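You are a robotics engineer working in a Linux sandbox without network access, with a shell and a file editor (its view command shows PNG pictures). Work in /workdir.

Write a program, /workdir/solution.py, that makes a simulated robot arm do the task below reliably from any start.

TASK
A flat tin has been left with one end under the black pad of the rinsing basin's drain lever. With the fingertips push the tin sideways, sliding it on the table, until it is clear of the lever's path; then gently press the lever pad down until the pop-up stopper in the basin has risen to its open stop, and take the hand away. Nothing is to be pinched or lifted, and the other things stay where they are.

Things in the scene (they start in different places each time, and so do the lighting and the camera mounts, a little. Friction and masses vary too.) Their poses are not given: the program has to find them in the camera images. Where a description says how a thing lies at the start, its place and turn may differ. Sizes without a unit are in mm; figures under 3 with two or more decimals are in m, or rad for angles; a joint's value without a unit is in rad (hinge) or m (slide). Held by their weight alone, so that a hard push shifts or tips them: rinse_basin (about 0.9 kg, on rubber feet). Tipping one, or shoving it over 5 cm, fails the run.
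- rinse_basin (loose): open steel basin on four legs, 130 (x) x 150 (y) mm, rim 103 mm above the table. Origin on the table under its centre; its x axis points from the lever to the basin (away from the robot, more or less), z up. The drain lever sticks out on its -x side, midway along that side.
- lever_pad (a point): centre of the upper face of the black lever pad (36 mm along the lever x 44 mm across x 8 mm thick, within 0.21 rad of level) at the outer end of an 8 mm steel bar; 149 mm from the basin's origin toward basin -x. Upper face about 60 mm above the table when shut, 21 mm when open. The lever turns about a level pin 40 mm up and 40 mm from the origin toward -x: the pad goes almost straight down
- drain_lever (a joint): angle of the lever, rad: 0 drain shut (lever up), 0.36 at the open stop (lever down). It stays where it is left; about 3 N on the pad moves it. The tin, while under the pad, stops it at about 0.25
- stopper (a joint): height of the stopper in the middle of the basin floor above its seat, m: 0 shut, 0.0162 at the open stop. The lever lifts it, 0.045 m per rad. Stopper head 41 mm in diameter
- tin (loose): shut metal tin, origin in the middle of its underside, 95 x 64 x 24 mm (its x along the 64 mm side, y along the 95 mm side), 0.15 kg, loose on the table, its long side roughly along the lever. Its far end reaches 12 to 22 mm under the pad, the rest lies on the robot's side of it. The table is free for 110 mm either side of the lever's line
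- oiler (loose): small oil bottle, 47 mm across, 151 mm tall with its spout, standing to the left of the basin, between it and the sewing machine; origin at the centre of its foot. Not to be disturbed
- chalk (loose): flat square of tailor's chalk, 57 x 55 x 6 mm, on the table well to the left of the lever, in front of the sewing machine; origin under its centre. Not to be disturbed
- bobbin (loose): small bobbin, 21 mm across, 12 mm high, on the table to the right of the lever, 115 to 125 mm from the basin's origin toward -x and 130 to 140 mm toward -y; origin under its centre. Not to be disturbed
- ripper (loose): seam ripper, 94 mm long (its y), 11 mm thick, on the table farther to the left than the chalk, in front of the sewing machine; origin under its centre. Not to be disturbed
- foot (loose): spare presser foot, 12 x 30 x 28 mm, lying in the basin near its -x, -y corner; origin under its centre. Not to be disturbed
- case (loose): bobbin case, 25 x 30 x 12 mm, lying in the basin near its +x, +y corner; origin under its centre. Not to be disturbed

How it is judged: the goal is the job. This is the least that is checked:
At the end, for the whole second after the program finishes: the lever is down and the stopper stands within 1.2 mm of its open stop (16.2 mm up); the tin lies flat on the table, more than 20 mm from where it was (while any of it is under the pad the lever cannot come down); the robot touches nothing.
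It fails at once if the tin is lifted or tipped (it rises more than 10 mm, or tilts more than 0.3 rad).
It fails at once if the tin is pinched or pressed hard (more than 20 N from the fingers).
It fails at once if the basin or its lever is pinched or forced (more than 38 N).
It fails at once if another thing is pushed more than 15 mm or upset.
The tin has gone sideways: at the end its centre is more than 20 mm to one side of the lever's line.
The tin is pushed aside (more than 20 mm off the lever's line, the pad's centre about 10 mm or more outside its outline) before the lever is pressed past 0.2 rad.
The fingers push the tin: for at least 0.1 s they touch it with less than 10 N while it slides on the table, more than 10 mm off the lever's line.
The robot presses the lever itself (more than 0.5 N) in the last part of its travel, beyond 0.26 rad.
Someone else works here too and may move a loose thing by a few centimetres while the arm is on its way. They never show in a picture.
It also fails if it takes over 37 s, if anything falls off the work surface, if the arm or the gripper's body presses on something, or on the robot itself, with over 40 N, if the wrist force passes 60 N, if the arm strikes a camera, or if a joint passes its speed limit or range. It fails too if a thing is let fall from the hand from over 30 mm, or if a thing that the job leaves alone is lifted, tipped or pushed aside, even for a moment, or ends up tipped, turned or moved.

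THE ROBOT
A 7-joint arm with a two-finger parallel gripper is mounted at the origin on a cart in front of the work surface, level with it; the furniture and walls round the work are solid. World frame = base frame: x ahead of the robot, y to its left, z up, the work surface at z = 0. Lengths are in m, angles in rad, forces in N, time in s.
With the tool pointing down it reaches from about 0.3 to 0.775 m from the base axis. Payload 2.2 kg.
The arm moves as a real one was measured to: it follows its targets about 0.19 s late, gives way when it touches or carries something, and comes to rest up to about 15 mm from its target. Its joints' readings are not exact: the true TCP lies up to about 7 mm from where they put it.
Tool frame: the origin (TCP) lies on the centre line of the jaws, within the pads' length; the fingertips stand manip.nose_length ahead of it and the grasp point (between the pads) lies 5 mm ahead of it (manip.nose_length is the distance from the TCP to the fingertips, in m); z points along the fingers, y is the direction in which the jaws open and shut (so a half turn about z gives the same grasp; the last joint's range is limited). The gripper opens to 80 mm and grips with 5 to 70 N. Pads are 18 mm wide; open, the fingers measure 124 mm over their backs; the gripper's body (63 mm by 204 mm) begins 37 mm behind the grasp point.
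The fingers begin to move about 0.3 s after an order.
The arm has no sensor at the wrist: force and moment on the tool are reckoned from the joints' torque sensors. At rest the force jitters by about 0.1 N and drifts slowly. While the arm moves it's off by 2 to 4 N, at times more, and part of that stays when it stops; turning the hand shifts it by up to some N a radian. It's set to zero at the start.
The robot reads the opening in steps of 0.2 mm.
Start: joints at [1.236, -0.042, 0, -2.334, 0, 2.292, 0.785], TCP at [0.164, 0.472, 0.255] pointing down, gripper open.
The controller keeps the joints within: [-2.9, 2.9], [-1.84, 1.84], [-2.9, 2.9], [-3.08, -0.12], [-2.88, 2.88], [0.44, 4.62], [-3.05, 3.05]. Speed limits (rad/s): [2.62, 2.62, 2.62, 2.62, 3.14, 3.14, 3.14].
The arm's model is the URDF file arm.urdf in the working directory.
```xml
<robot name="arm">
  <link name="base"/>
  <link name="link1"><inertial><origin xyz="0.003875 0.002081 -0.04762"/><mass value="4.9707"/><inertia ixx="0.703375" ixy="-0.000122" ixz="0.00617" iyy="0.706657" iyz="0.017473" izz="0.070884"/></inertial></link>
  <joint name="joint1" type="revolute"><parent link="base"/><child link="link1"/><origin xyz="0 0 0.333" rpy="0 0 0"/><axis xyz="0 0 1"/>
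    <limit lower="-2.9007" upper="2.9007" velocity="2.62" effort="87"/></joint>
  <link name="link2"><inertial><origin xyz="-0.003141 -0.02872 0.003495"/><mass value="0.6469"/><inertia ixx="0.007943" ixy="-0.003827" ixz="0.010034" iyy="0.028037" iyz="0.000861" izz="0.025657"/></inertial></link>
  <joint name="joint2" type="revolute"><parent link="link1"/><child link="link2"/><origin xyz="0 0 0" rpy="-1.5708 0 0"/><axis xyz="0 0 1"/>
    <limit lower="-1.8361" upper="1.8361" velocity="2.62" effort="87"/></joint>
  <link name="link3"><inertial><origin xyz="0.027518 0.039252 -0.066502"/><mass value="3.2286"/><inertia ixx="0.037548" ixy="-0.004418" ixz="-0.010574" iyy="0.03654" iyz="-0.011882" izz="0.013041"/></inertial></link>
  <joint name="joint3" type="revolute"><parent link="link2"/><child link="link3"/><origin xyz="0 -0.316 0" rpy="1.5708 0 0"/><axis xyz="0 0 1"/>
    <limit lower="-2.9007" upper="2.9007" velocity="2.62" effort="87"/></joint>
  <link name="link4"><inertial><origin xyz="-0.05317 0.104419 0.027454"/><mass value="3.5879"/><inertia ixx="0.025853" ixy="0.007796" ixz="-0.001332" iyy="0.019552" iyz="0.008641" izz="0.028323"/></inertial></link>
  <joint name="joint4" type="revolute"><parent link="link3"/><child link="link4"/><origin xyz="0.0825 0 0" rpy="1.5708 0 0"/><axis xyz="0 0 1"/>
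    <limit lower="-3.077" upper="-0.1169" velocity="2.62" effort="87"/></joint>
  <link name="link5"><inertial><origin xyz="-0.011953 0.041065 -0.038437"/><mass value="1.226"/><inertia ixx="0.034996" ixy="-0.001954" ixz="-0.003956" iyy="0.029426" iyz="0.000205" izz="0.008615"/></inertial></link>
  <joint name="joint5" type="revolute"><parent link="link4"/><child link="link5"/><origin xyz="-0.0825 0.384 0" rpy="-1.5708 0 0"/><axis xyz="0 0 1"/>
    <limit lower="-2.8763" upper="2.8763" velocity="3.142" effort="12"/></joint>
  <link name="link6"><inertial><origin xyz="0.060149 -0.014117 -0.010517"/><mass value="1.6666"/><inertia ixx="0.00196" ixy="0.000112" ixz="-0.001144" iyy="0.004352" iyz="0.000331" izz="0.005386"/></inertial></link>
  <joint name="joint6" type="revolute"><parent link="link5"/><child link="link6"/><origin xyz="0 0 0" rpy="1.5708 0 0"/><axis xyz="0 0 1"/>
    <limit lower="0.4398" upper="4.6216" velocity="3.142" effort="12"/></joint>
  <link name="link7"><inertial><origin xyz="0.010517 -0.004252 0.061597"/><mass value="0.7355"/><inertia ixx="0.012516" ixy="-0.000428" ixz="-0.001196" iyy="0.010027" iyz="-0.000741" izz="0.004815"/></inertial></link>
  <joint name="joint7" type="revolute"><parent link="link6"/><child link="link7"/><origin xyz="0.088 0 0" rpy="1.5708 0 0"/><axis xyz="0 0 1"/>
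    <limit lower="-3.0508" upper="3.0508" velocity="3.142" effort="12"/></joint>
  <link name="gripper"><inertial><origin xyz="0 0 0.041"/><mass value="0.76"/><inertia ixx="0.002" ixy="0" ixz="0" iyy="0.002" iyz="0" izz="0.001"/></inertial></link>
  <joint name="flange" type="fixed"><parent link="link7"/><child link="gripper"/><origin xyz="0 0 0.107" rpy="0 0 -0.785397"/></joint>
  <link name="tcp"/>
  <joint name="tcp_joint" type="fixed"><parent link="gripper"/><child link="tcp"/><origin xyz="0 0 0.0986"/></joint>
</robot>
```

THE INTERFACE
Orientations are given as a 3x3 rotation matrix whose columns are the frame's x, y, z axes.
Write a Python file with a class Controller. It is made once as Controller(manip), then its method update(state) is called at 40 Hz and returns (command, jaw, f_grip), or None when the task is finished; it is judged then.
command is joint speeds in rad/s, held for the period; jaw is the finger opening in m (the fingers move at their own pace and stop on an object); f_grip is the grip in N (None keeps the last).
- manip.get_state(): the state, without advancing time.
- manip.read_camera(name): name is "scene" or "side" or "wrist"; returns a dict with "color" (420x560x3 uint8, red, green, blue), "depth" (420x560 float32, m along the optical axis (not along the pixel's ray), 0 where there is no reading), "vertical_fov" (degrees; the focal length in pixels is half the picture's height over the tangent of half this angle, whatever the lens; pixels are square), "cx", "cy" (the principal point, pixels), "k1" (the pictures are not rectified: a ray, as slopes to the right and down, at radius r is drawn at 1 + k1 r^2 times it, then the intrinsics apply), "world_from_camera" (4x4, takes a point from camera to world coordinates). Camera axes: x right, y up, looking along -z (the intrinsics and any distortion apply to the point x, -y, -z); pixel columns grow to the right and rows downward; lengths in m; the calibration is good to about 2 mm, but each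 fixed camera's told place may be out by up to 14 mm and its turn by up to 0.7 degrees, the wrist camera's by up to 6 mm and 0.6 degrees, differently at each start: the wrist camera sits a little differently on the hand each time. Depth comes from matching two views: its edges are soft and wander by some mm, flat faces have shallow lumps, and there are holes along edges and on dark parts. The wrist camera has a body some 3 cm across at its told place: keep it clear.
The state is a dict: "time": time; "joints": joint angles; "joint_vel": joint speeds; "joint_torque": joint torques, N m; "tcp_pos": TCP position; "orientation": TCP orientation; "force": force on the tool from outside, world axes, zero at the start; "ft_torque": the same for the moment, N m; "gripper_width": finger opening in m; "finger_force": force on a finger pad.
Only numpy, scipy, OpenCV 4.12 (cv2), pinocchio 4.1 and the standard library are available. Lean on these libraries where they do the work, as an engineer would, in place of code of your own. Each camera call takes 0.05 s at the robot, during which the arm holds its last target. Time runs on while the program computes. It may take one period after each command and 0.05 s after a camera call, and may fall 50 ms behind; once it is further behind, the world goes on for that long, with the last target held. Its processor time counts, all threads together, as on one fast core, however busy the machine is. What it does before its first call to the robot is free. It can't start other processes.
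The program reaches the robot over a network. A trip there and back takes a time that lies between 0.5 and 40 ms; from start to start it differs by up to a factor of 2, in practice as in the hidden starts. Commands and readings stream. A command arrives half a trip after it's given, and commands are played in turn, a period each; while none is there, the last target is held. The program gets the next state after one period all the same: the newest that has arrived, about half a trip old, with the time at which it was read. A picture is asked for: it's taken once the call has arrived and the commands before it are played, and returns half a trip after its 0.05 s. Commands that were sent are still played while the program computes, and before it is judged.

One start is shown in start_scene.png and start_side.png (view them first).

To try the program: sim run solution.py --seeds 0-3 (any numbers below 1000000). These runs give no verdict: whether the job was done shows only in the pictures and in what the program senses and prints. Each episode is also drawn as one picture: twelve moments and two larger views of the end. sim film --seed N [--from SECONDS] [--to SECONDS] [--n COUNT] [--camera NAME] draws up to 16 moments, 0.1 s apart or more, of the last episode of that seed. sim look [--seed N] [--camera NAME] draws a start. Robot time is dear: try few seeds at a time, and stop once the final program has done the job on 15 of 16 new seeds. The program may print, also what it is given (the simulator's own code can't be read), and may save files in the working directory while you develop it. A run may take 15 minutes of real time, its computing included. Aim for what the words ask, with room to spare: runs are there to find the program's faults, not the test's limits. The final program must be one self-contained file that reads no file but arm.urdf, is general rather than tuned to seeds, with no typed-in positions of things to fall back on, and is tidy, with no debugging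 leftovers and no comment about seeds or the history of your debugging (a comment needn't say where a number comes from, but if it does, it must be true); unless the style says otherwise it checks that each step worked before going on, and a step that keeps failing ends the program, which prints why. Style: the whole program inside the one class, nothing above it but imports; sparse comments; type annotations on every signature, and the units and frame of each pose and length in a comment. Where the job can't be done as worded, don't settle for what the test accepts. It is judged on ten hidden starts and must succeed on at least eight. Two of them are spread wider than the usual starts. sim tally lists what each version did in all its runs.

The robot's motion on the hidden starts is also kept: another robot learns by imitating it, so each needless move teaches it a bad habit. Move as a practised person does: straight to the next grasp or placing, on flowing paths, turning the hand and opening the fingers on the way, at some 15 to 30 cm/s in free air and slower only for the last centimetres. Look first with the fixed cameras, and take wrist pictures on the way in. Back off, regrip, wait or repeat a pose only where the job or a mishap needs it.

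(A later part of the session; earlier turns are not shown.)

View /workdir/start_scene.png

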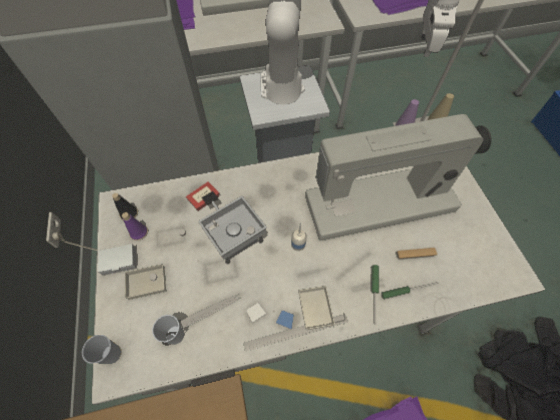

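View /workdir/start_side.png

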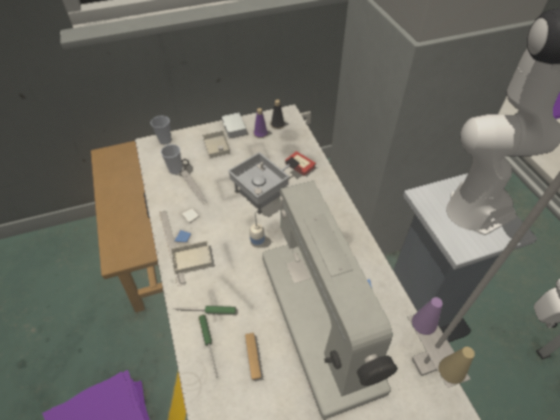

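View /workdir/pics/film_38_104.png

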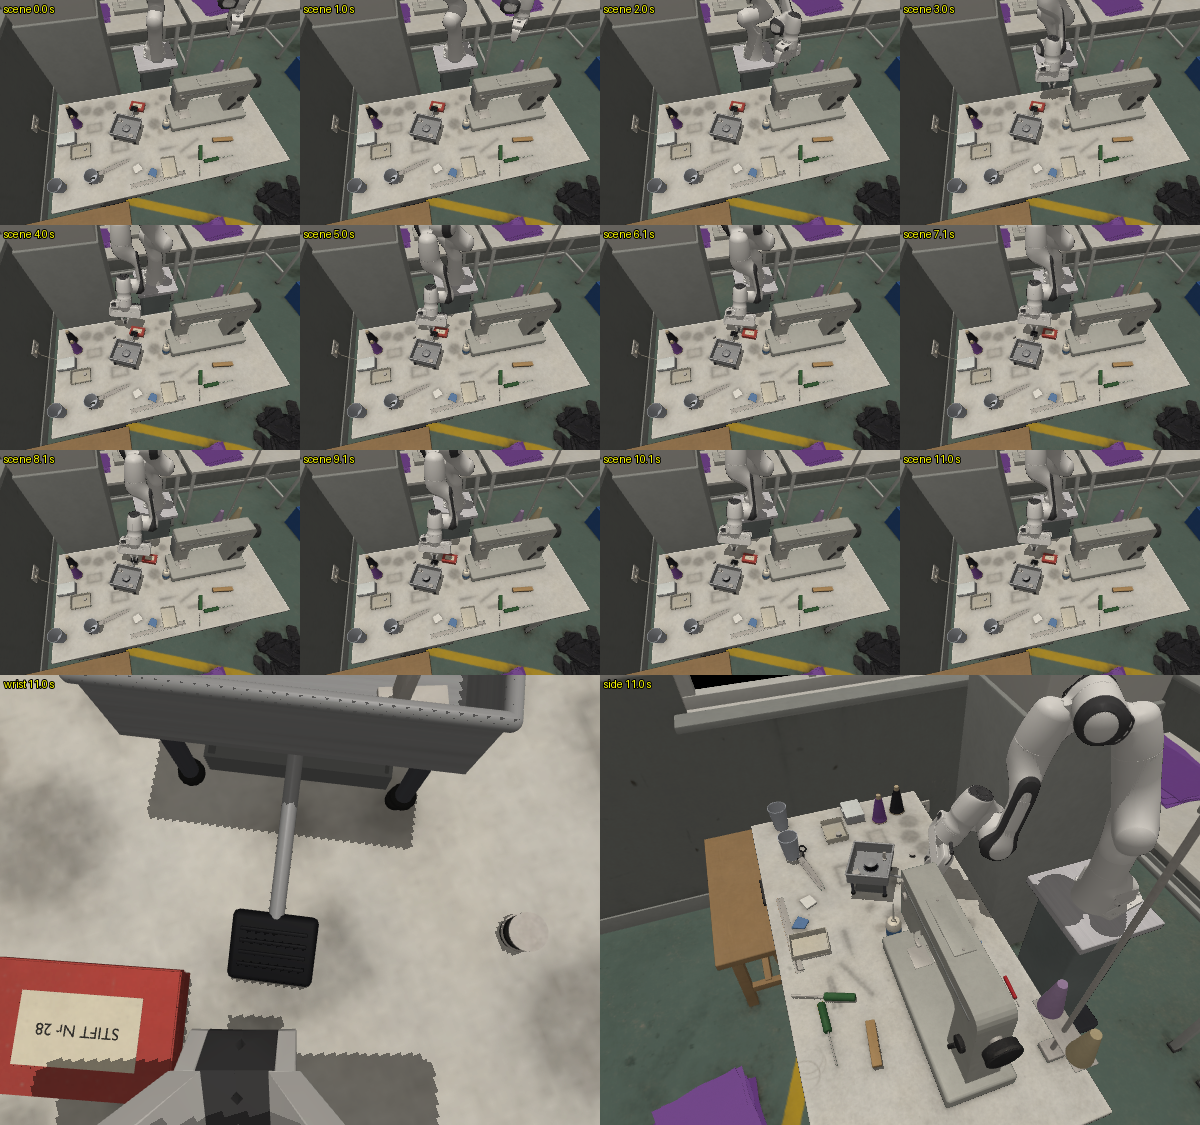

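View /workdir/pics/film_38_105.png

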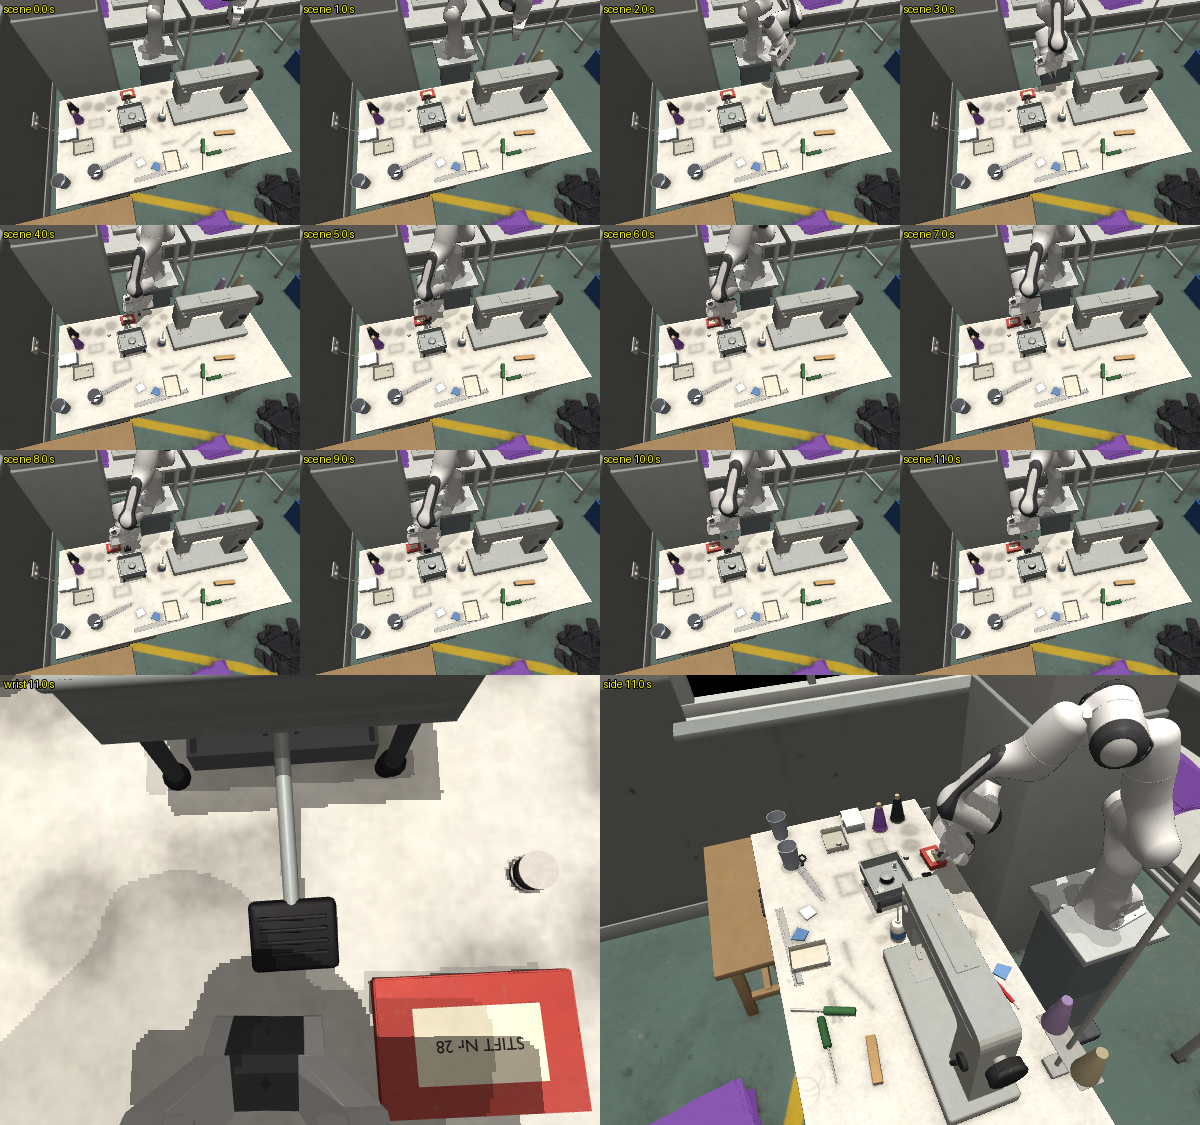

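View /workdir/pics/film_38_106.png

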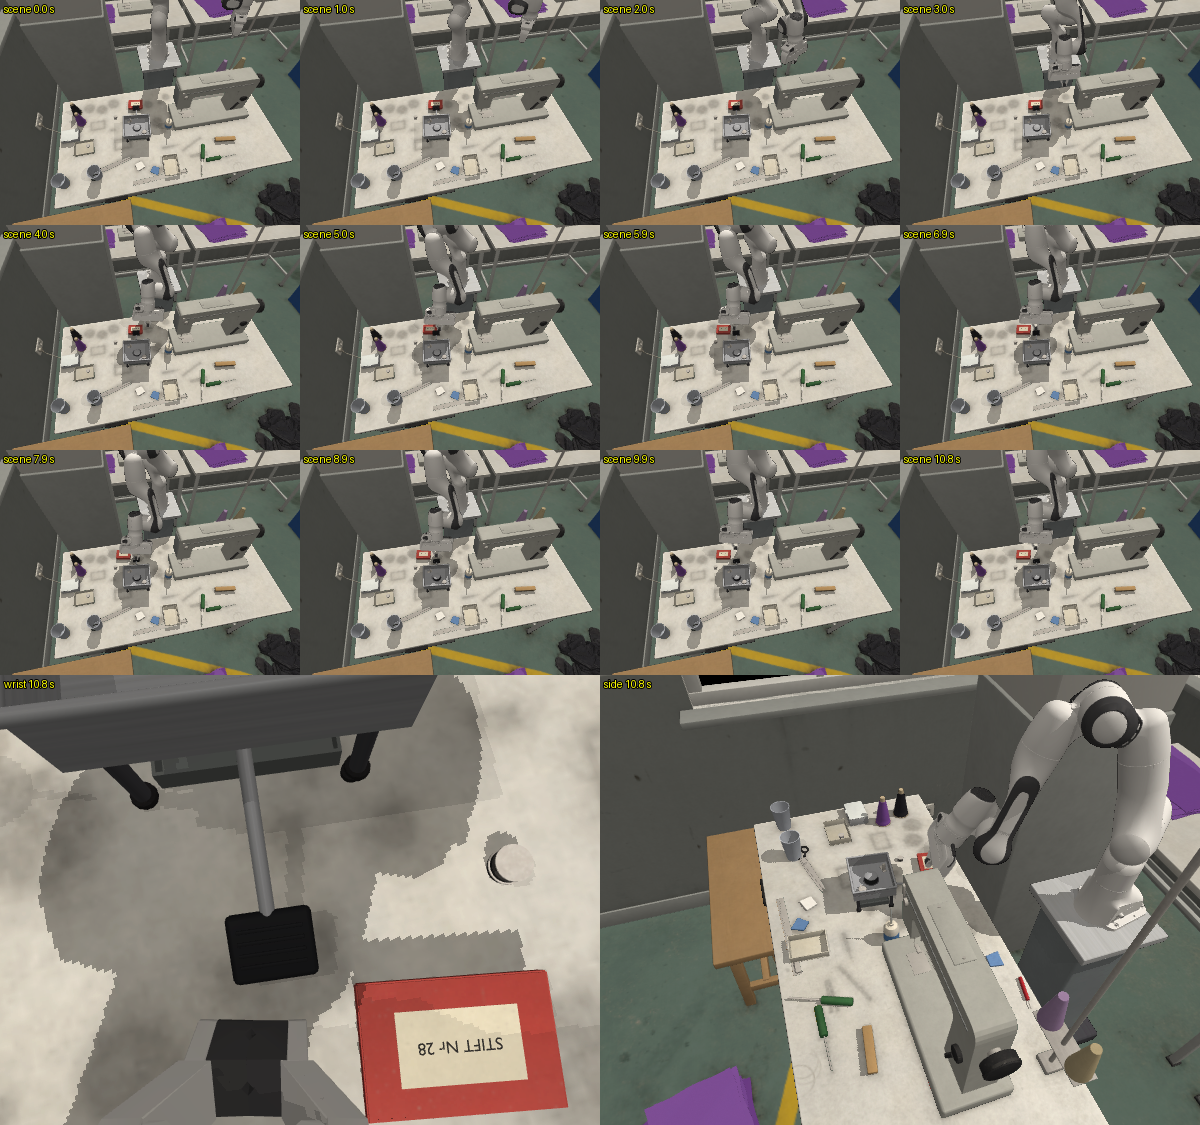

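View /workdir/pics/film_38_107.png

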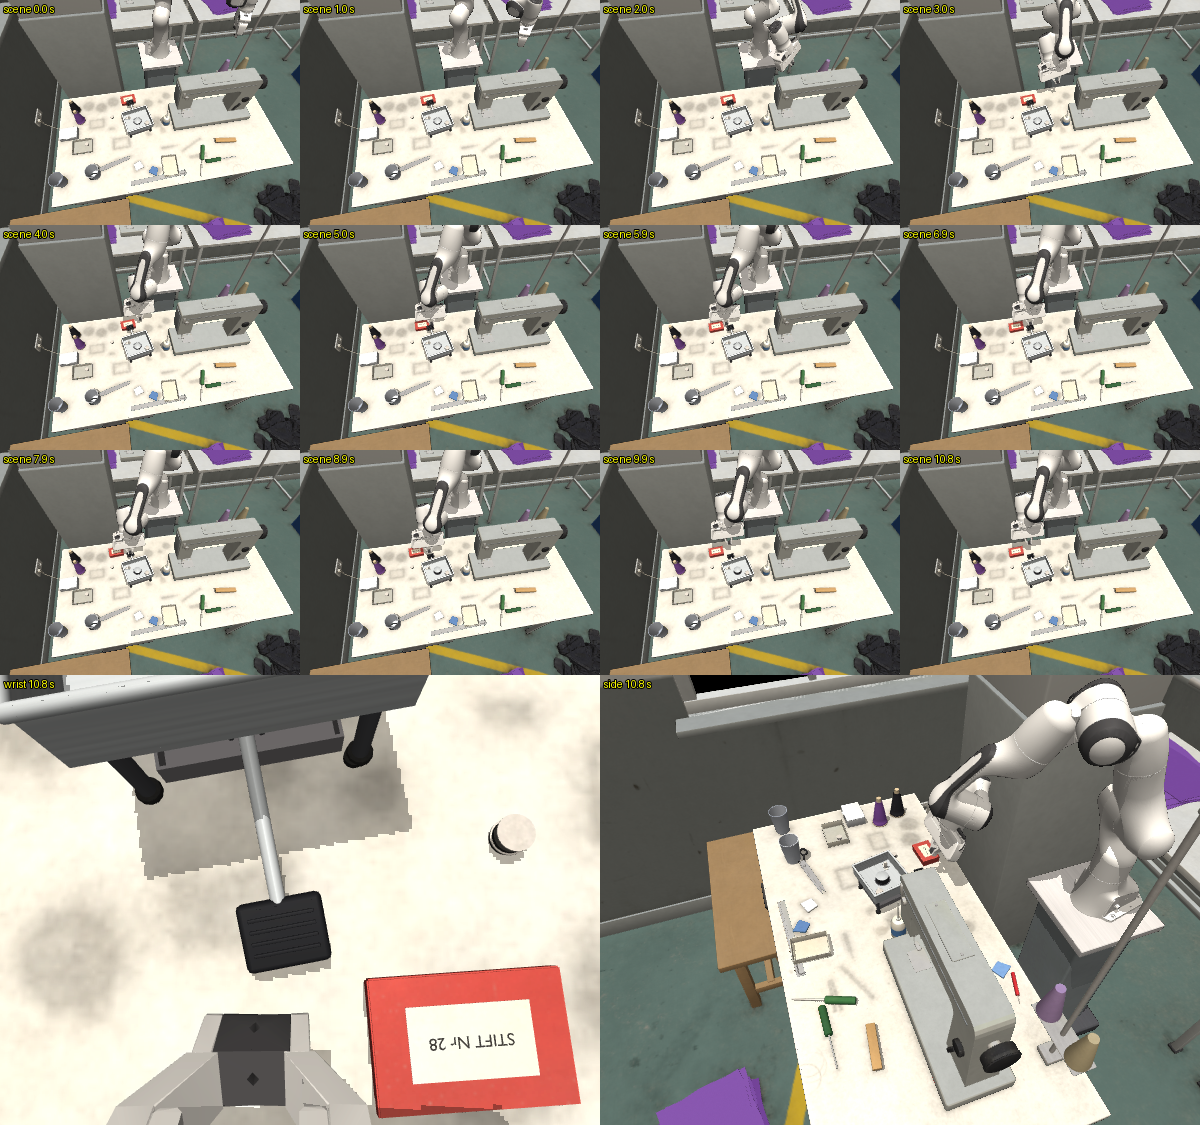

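```bash
cd /workdir && sim run solution.py --seeds 108-111; sim tally | tail -1
```

```text
seed 108: ran (10.96 s)
  peaks (forces smoothed over 0.04 s; joint_speed as a share of its limit): {'wrist_N': 7.91, 'joint_speed': 0.32}
  printed:
    Done: the tin is aside and the lever is down.
seed 109: ran (10.72 s, 0.06 s of it while the program computed)
  peaks (forces smoothed over 0.04 s; joint_speed as a share of its limit): {'wrist_N': 6.79, 'joint_speed': 0.32}
  printed:
    Done: the tin is aside and the lever is down.
seed 110: ran (11.47 s, 0.06 s of it while the program computed)
  peaks (forces smoothed over 0.04 s; joint_speed as a share of its limit): {'wrist_N': 8.45, 'joint_speed': 0.25}
  printed:
    Done: the tin is aside and the lever is down.
seed 111: ran (11.27 s)
  peaks (forces smoothed over 0.04 s; joint_speed as a share of its limit): {'wrist_N': 7.52, 'joint_speed': 0.26}
  printed:
    Done: the tin is aside and the lever is down.
seed 108 drawn, picture: /workdir/pics/film_42_108.png
seed 109 drawn, picture: /workdir/pics/film_42_109.png
seed 110 drawn, picture: /workdir/pics/film_42_110.png
seed 111 drawn, picture: /workdir/pics/film_42_111.png
4 run
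version 11, solution.py as it stands: 12 runs, on seeds 100-111; peak wrist force 8 N, highest fall 0 mm, largest shift of a thing to be left alone 2 mm
```

View /workdir/pics/film_42_108.png

View /workdir/pics/film_42_109.png

View /workdir/pics/film_42_110.png

View /workdir/pics/film_42_111.png

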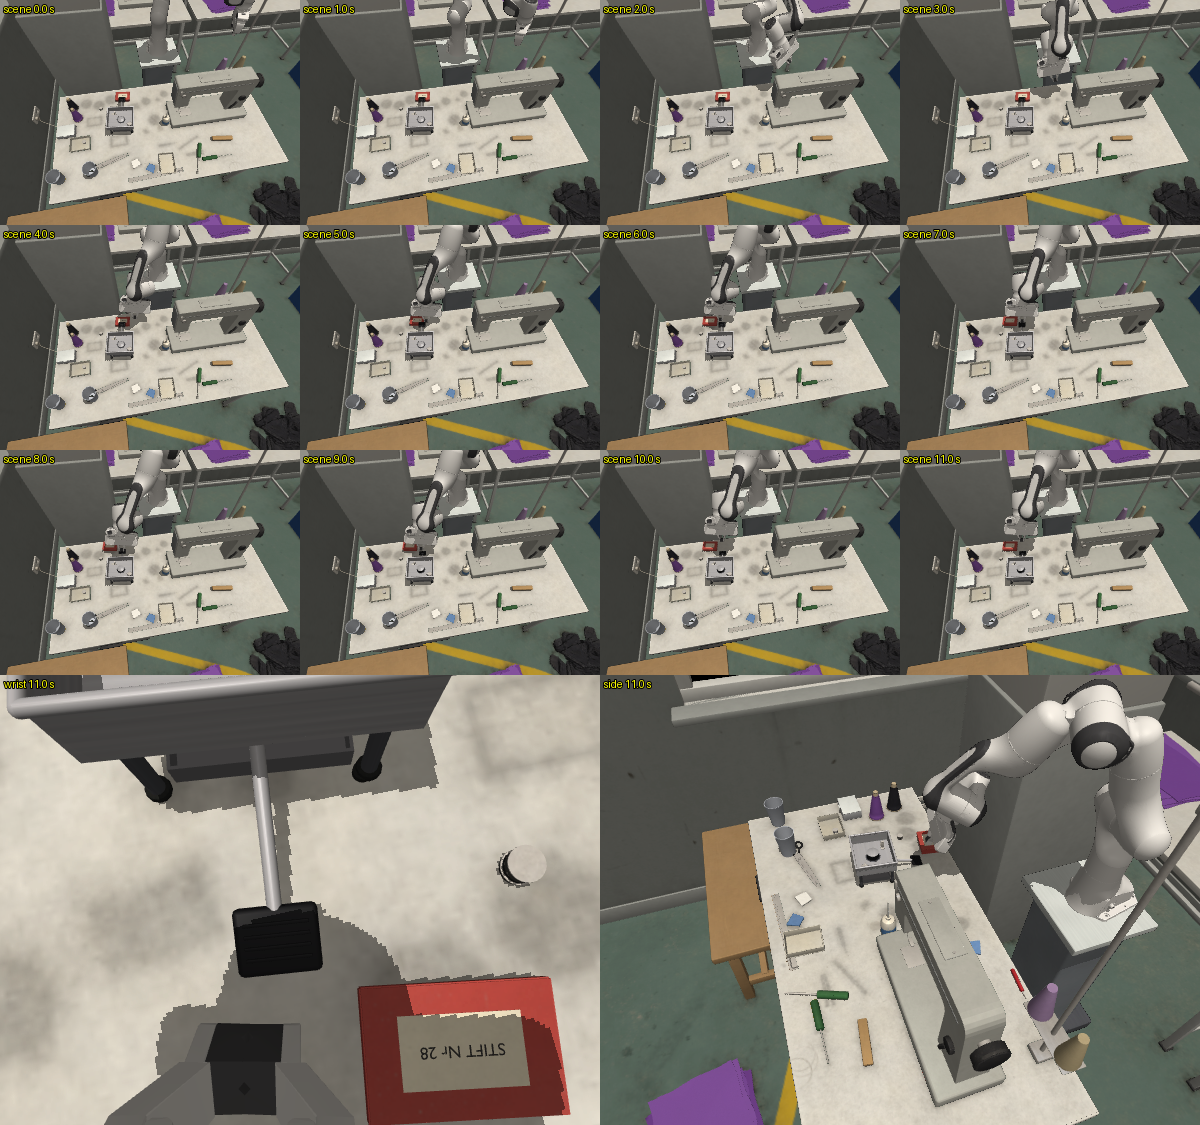

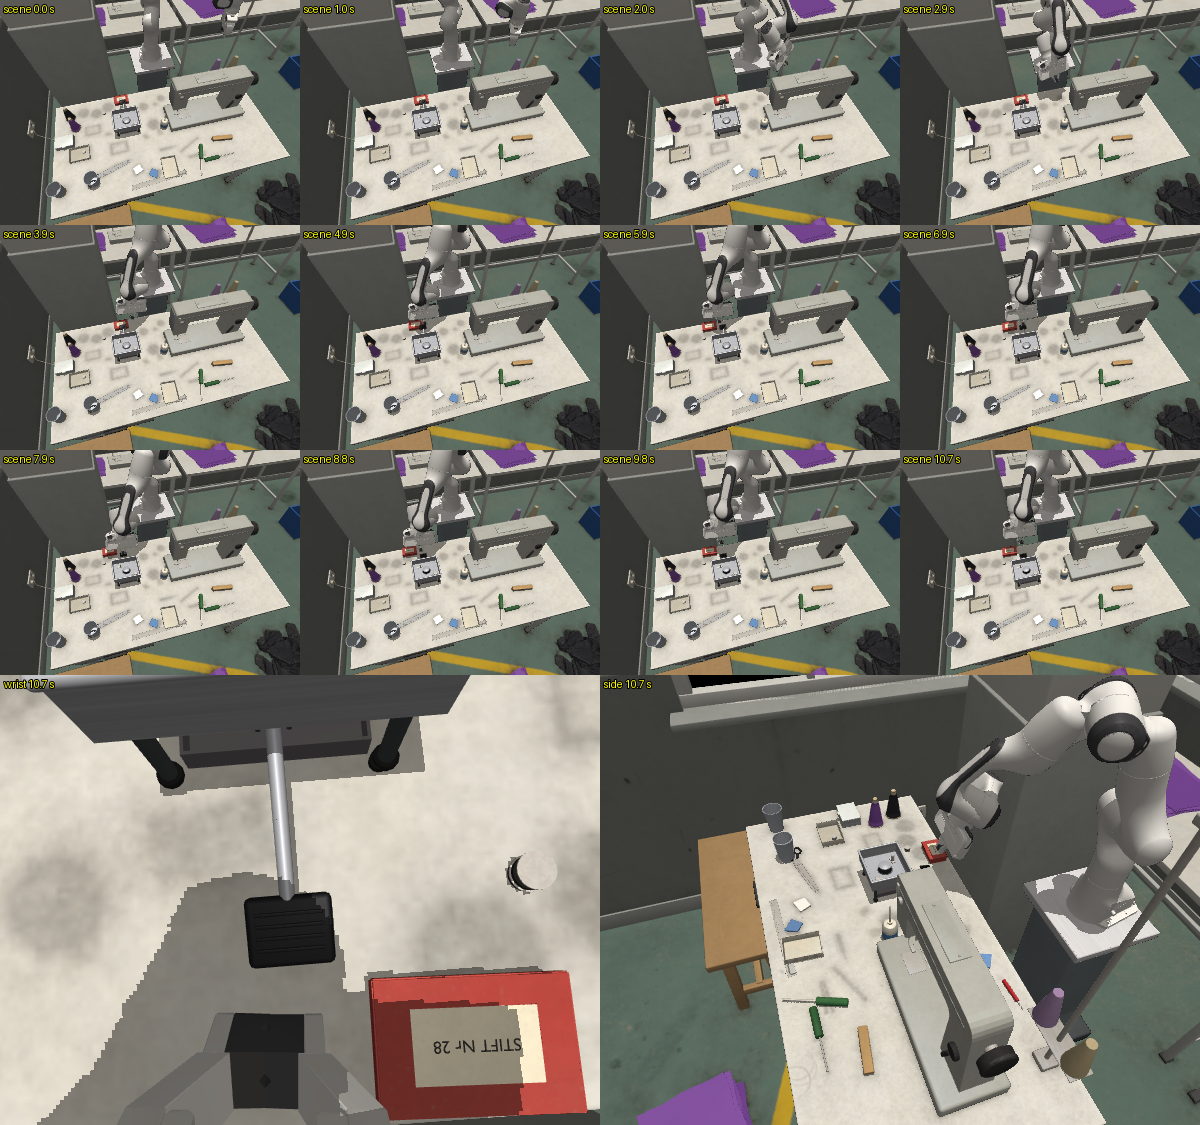

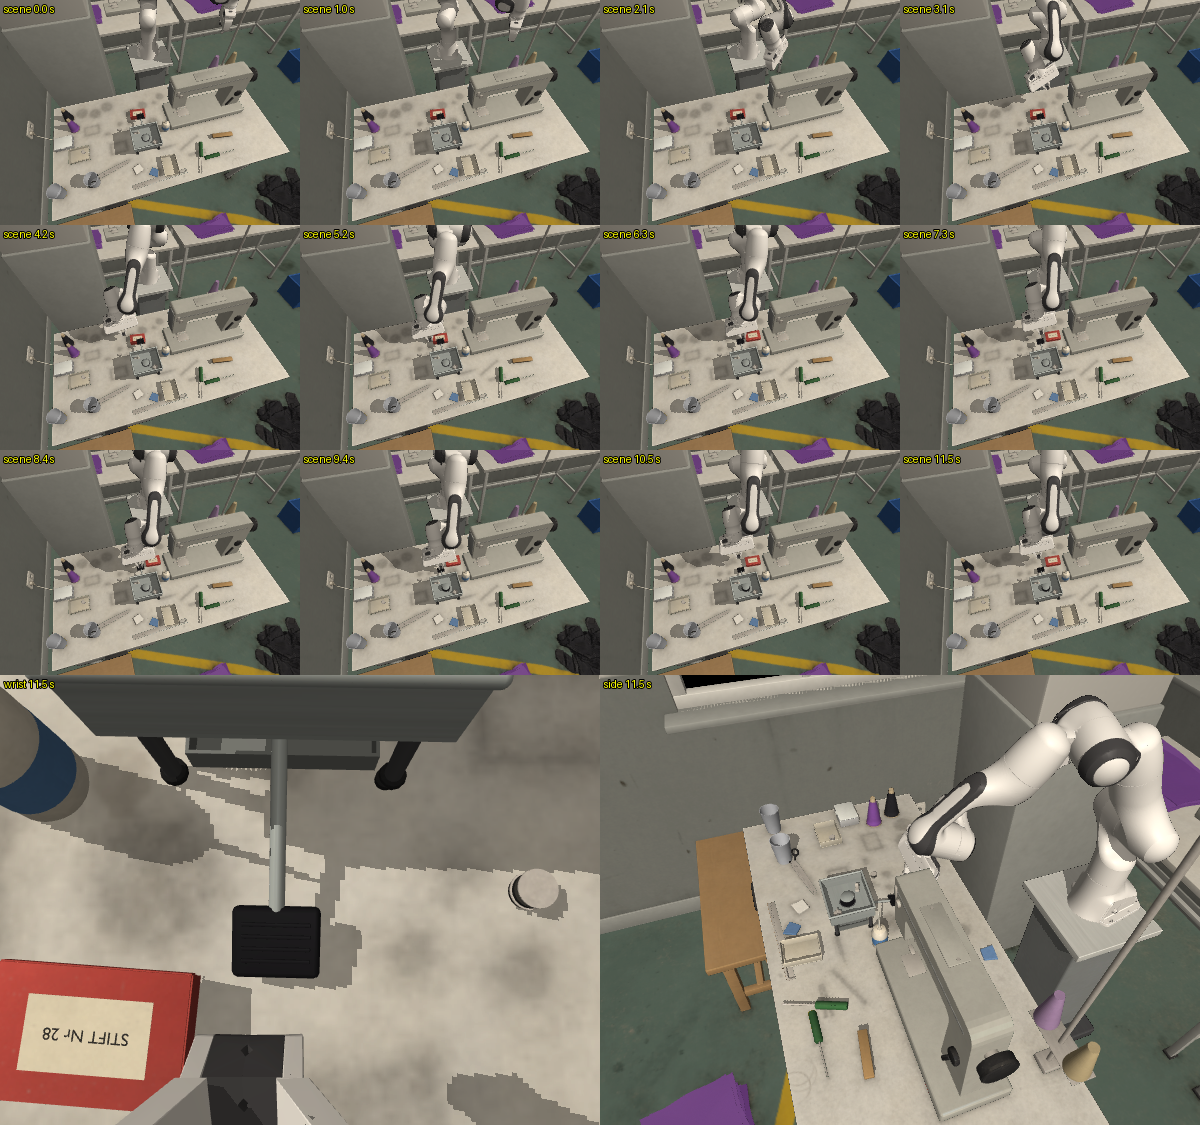

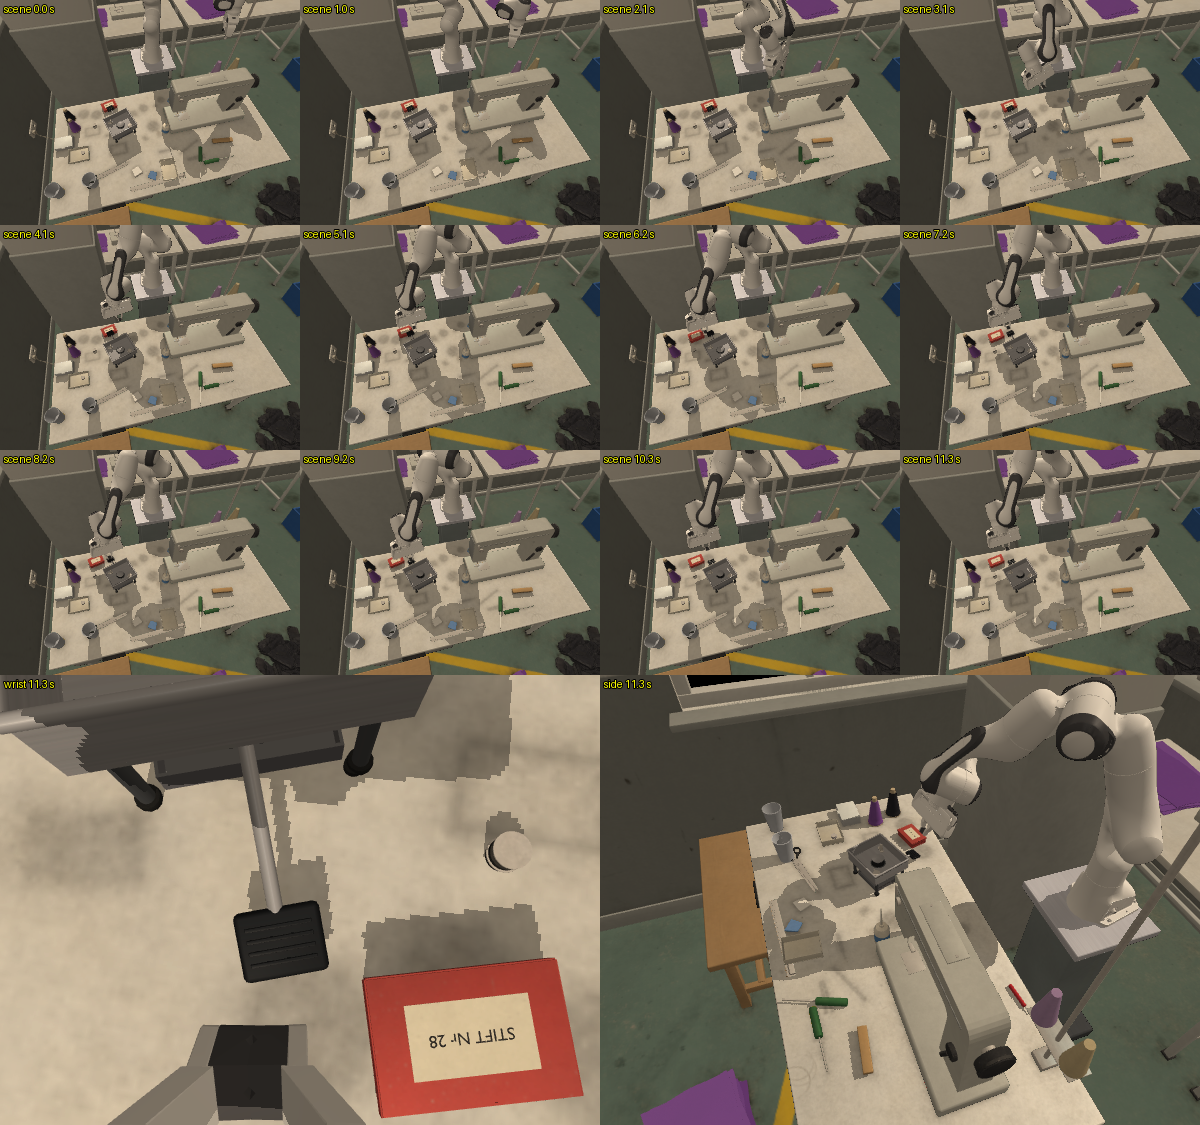

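```bash
cd /workdir && sim run solution.py --seeds 112-115; sim tally | tail -1
```

```text
seed 112: ran (12.69 s, 0.07 s of it while the program computed)
  peaks (forces smoothed over 0.04 s; joint_speed as a share of its limit): {'wrist_N': 8.41, 'joint_speed': 0.41}
  printed:
    Done: the tin is aside and the lever is down.
seed 113: ran (11.01 s)
  peaks (forces smoothed over 0.04 s; joint_speed as a share of its limit): {'wrist_N': 7.33, 'joint_speed': 0.35}
  printed:
    Done: the tin is aside and the lever is down.
seed 114: ran (10.92 s)
  peaks (forces smoothed over 0.04 s; joint_speed as a share of its limit): {'wrist_N': 6.37, 'joint_speed': 0.28}
  printed:
    Done: the tin is aside and the lever is down.
seed 115: ran (11.26 s, 0.05 s of it while the program computed)
  peaks (forces smoothed over 0.04 s; joint_speed as a share of its limit): {'wrist_N': 8.33, 'joint_speed': 0.25}
  printed:
    Done: the tin is aside and the lever is down.
seed 112 drawn, picture: /workdir/pics/film_46_112.png
seed 113 drawn, picture: /workdir/pics/film_46_113.png
seed 114 drawn, picture: /workdir/pics/film_46_114.png
seed 115 drawn, picture: /workdir/pics/film_46_115.png
4 run
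version 11, solution.py as it stands: 16 runs, on seeds 100-115; peak wrist force 8 N, highest fall 0 mm, largest shift of a thing to be left alone 2 mm
```

View /workdir/pics/film_46_112.png

View /workdir/pics/film_46_113.png

View /workdir/pics/film_46_114.png

View /workdir/pics/film_46_115.png

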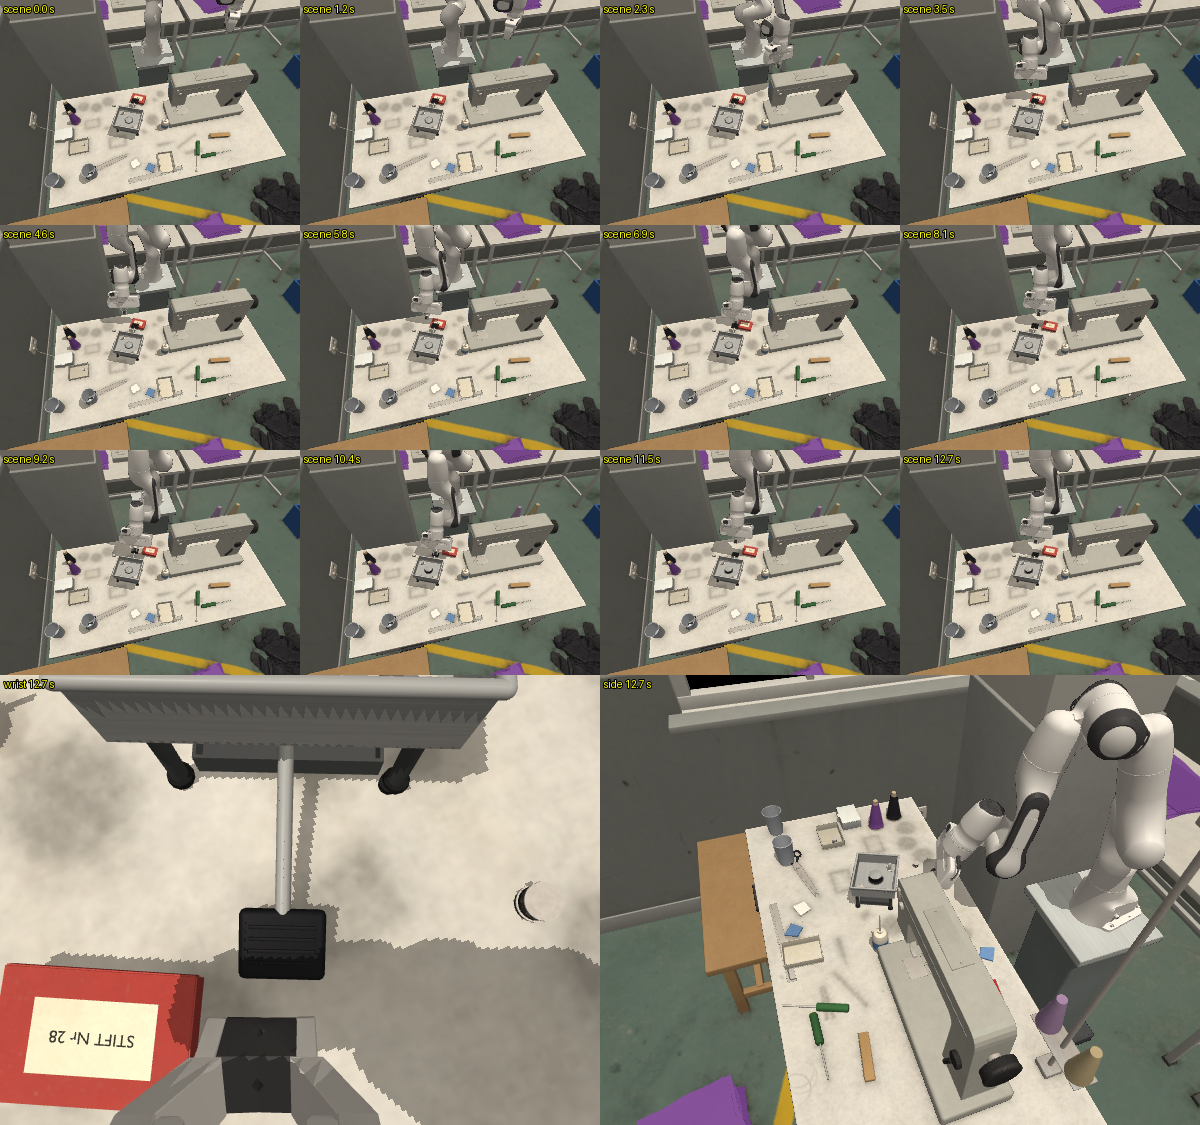

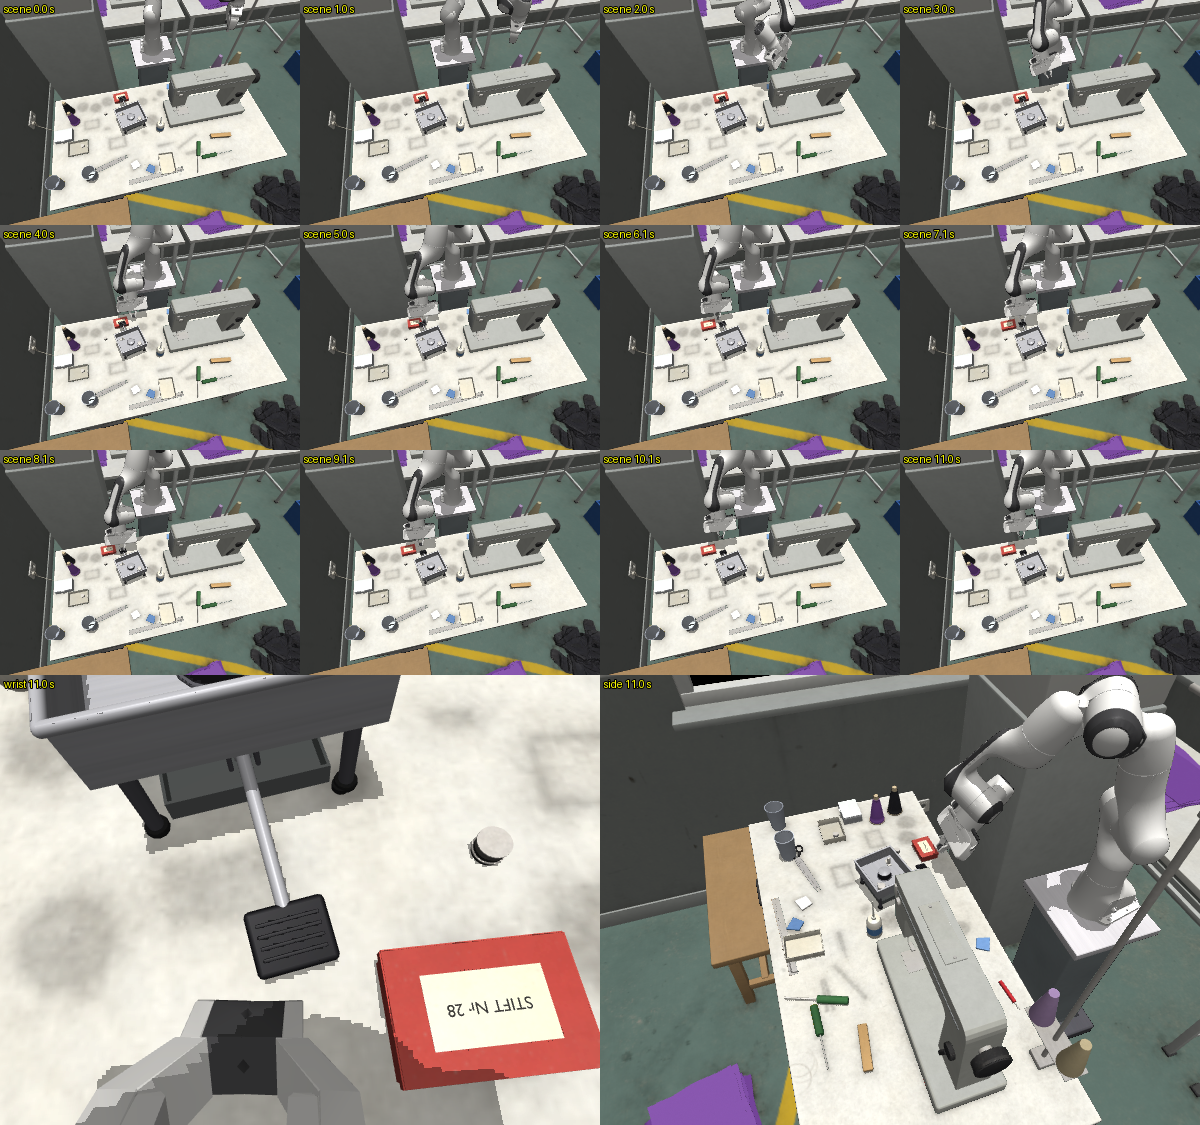

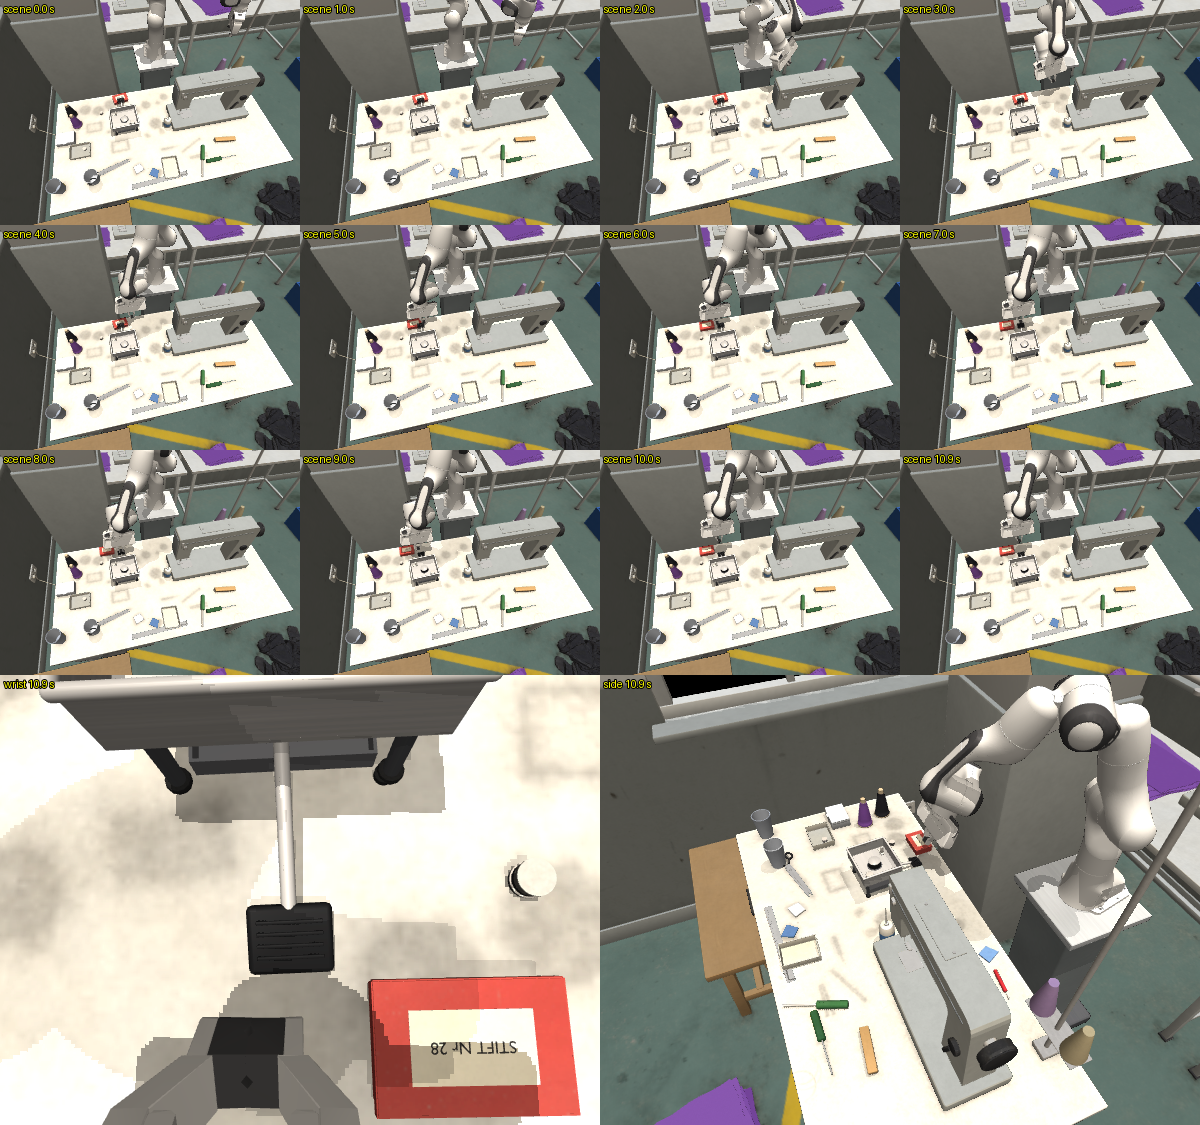

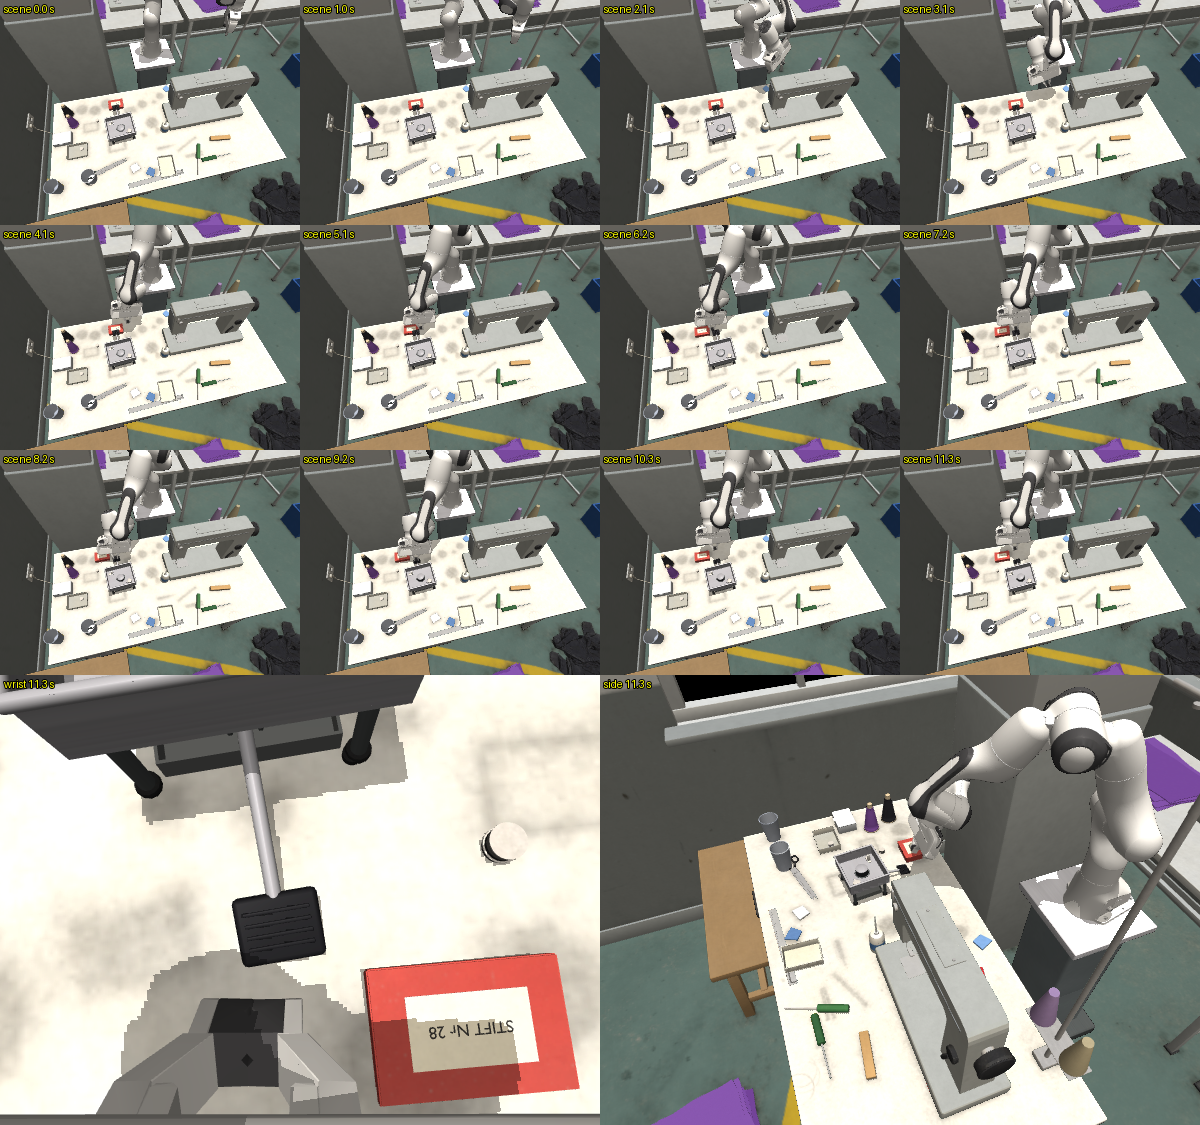

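```bash
cd /workdir && sim film --seed 112 --from 3.2 --to 6.8 --n 16 --camera wrist
```

```text
picture: /workdir/pics/part_2_112.png
```

View /workdir/pics/part_2_112.png

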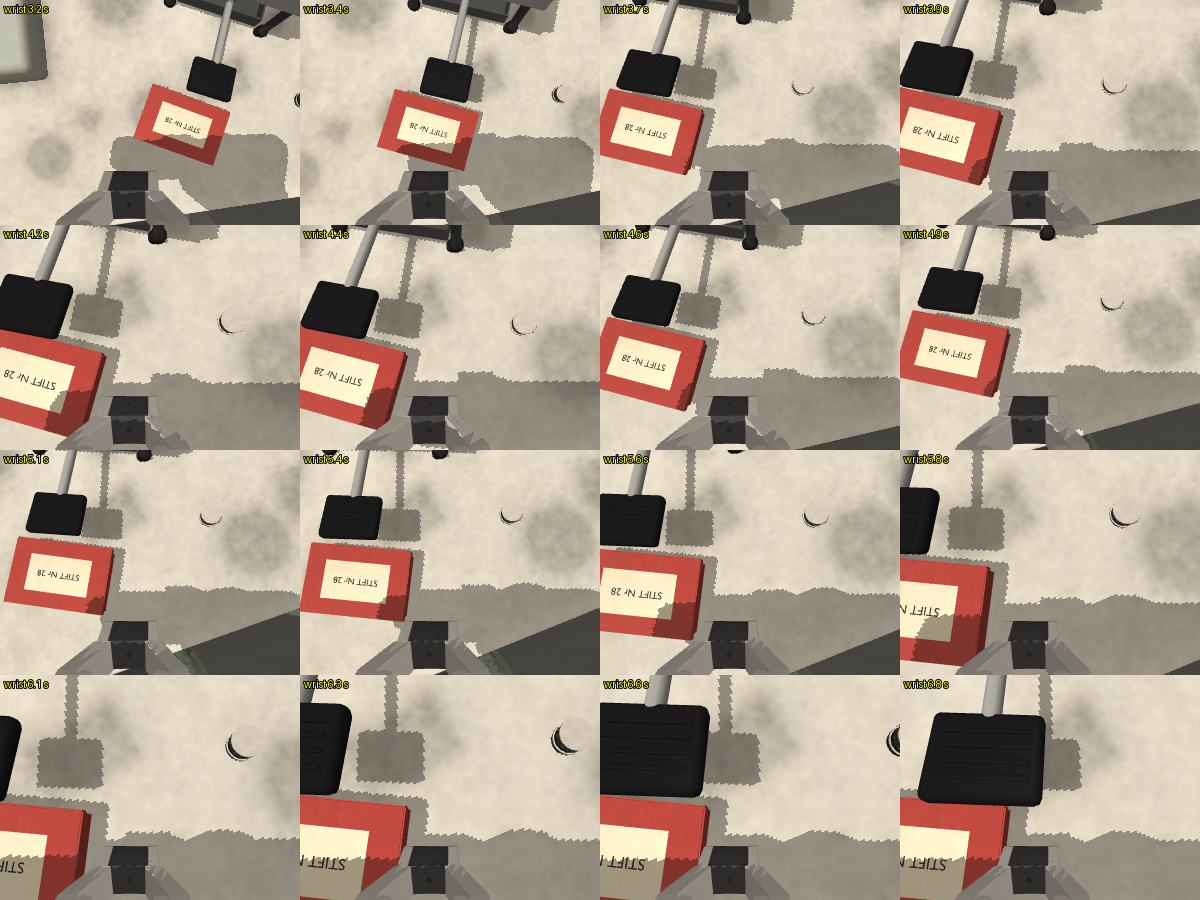

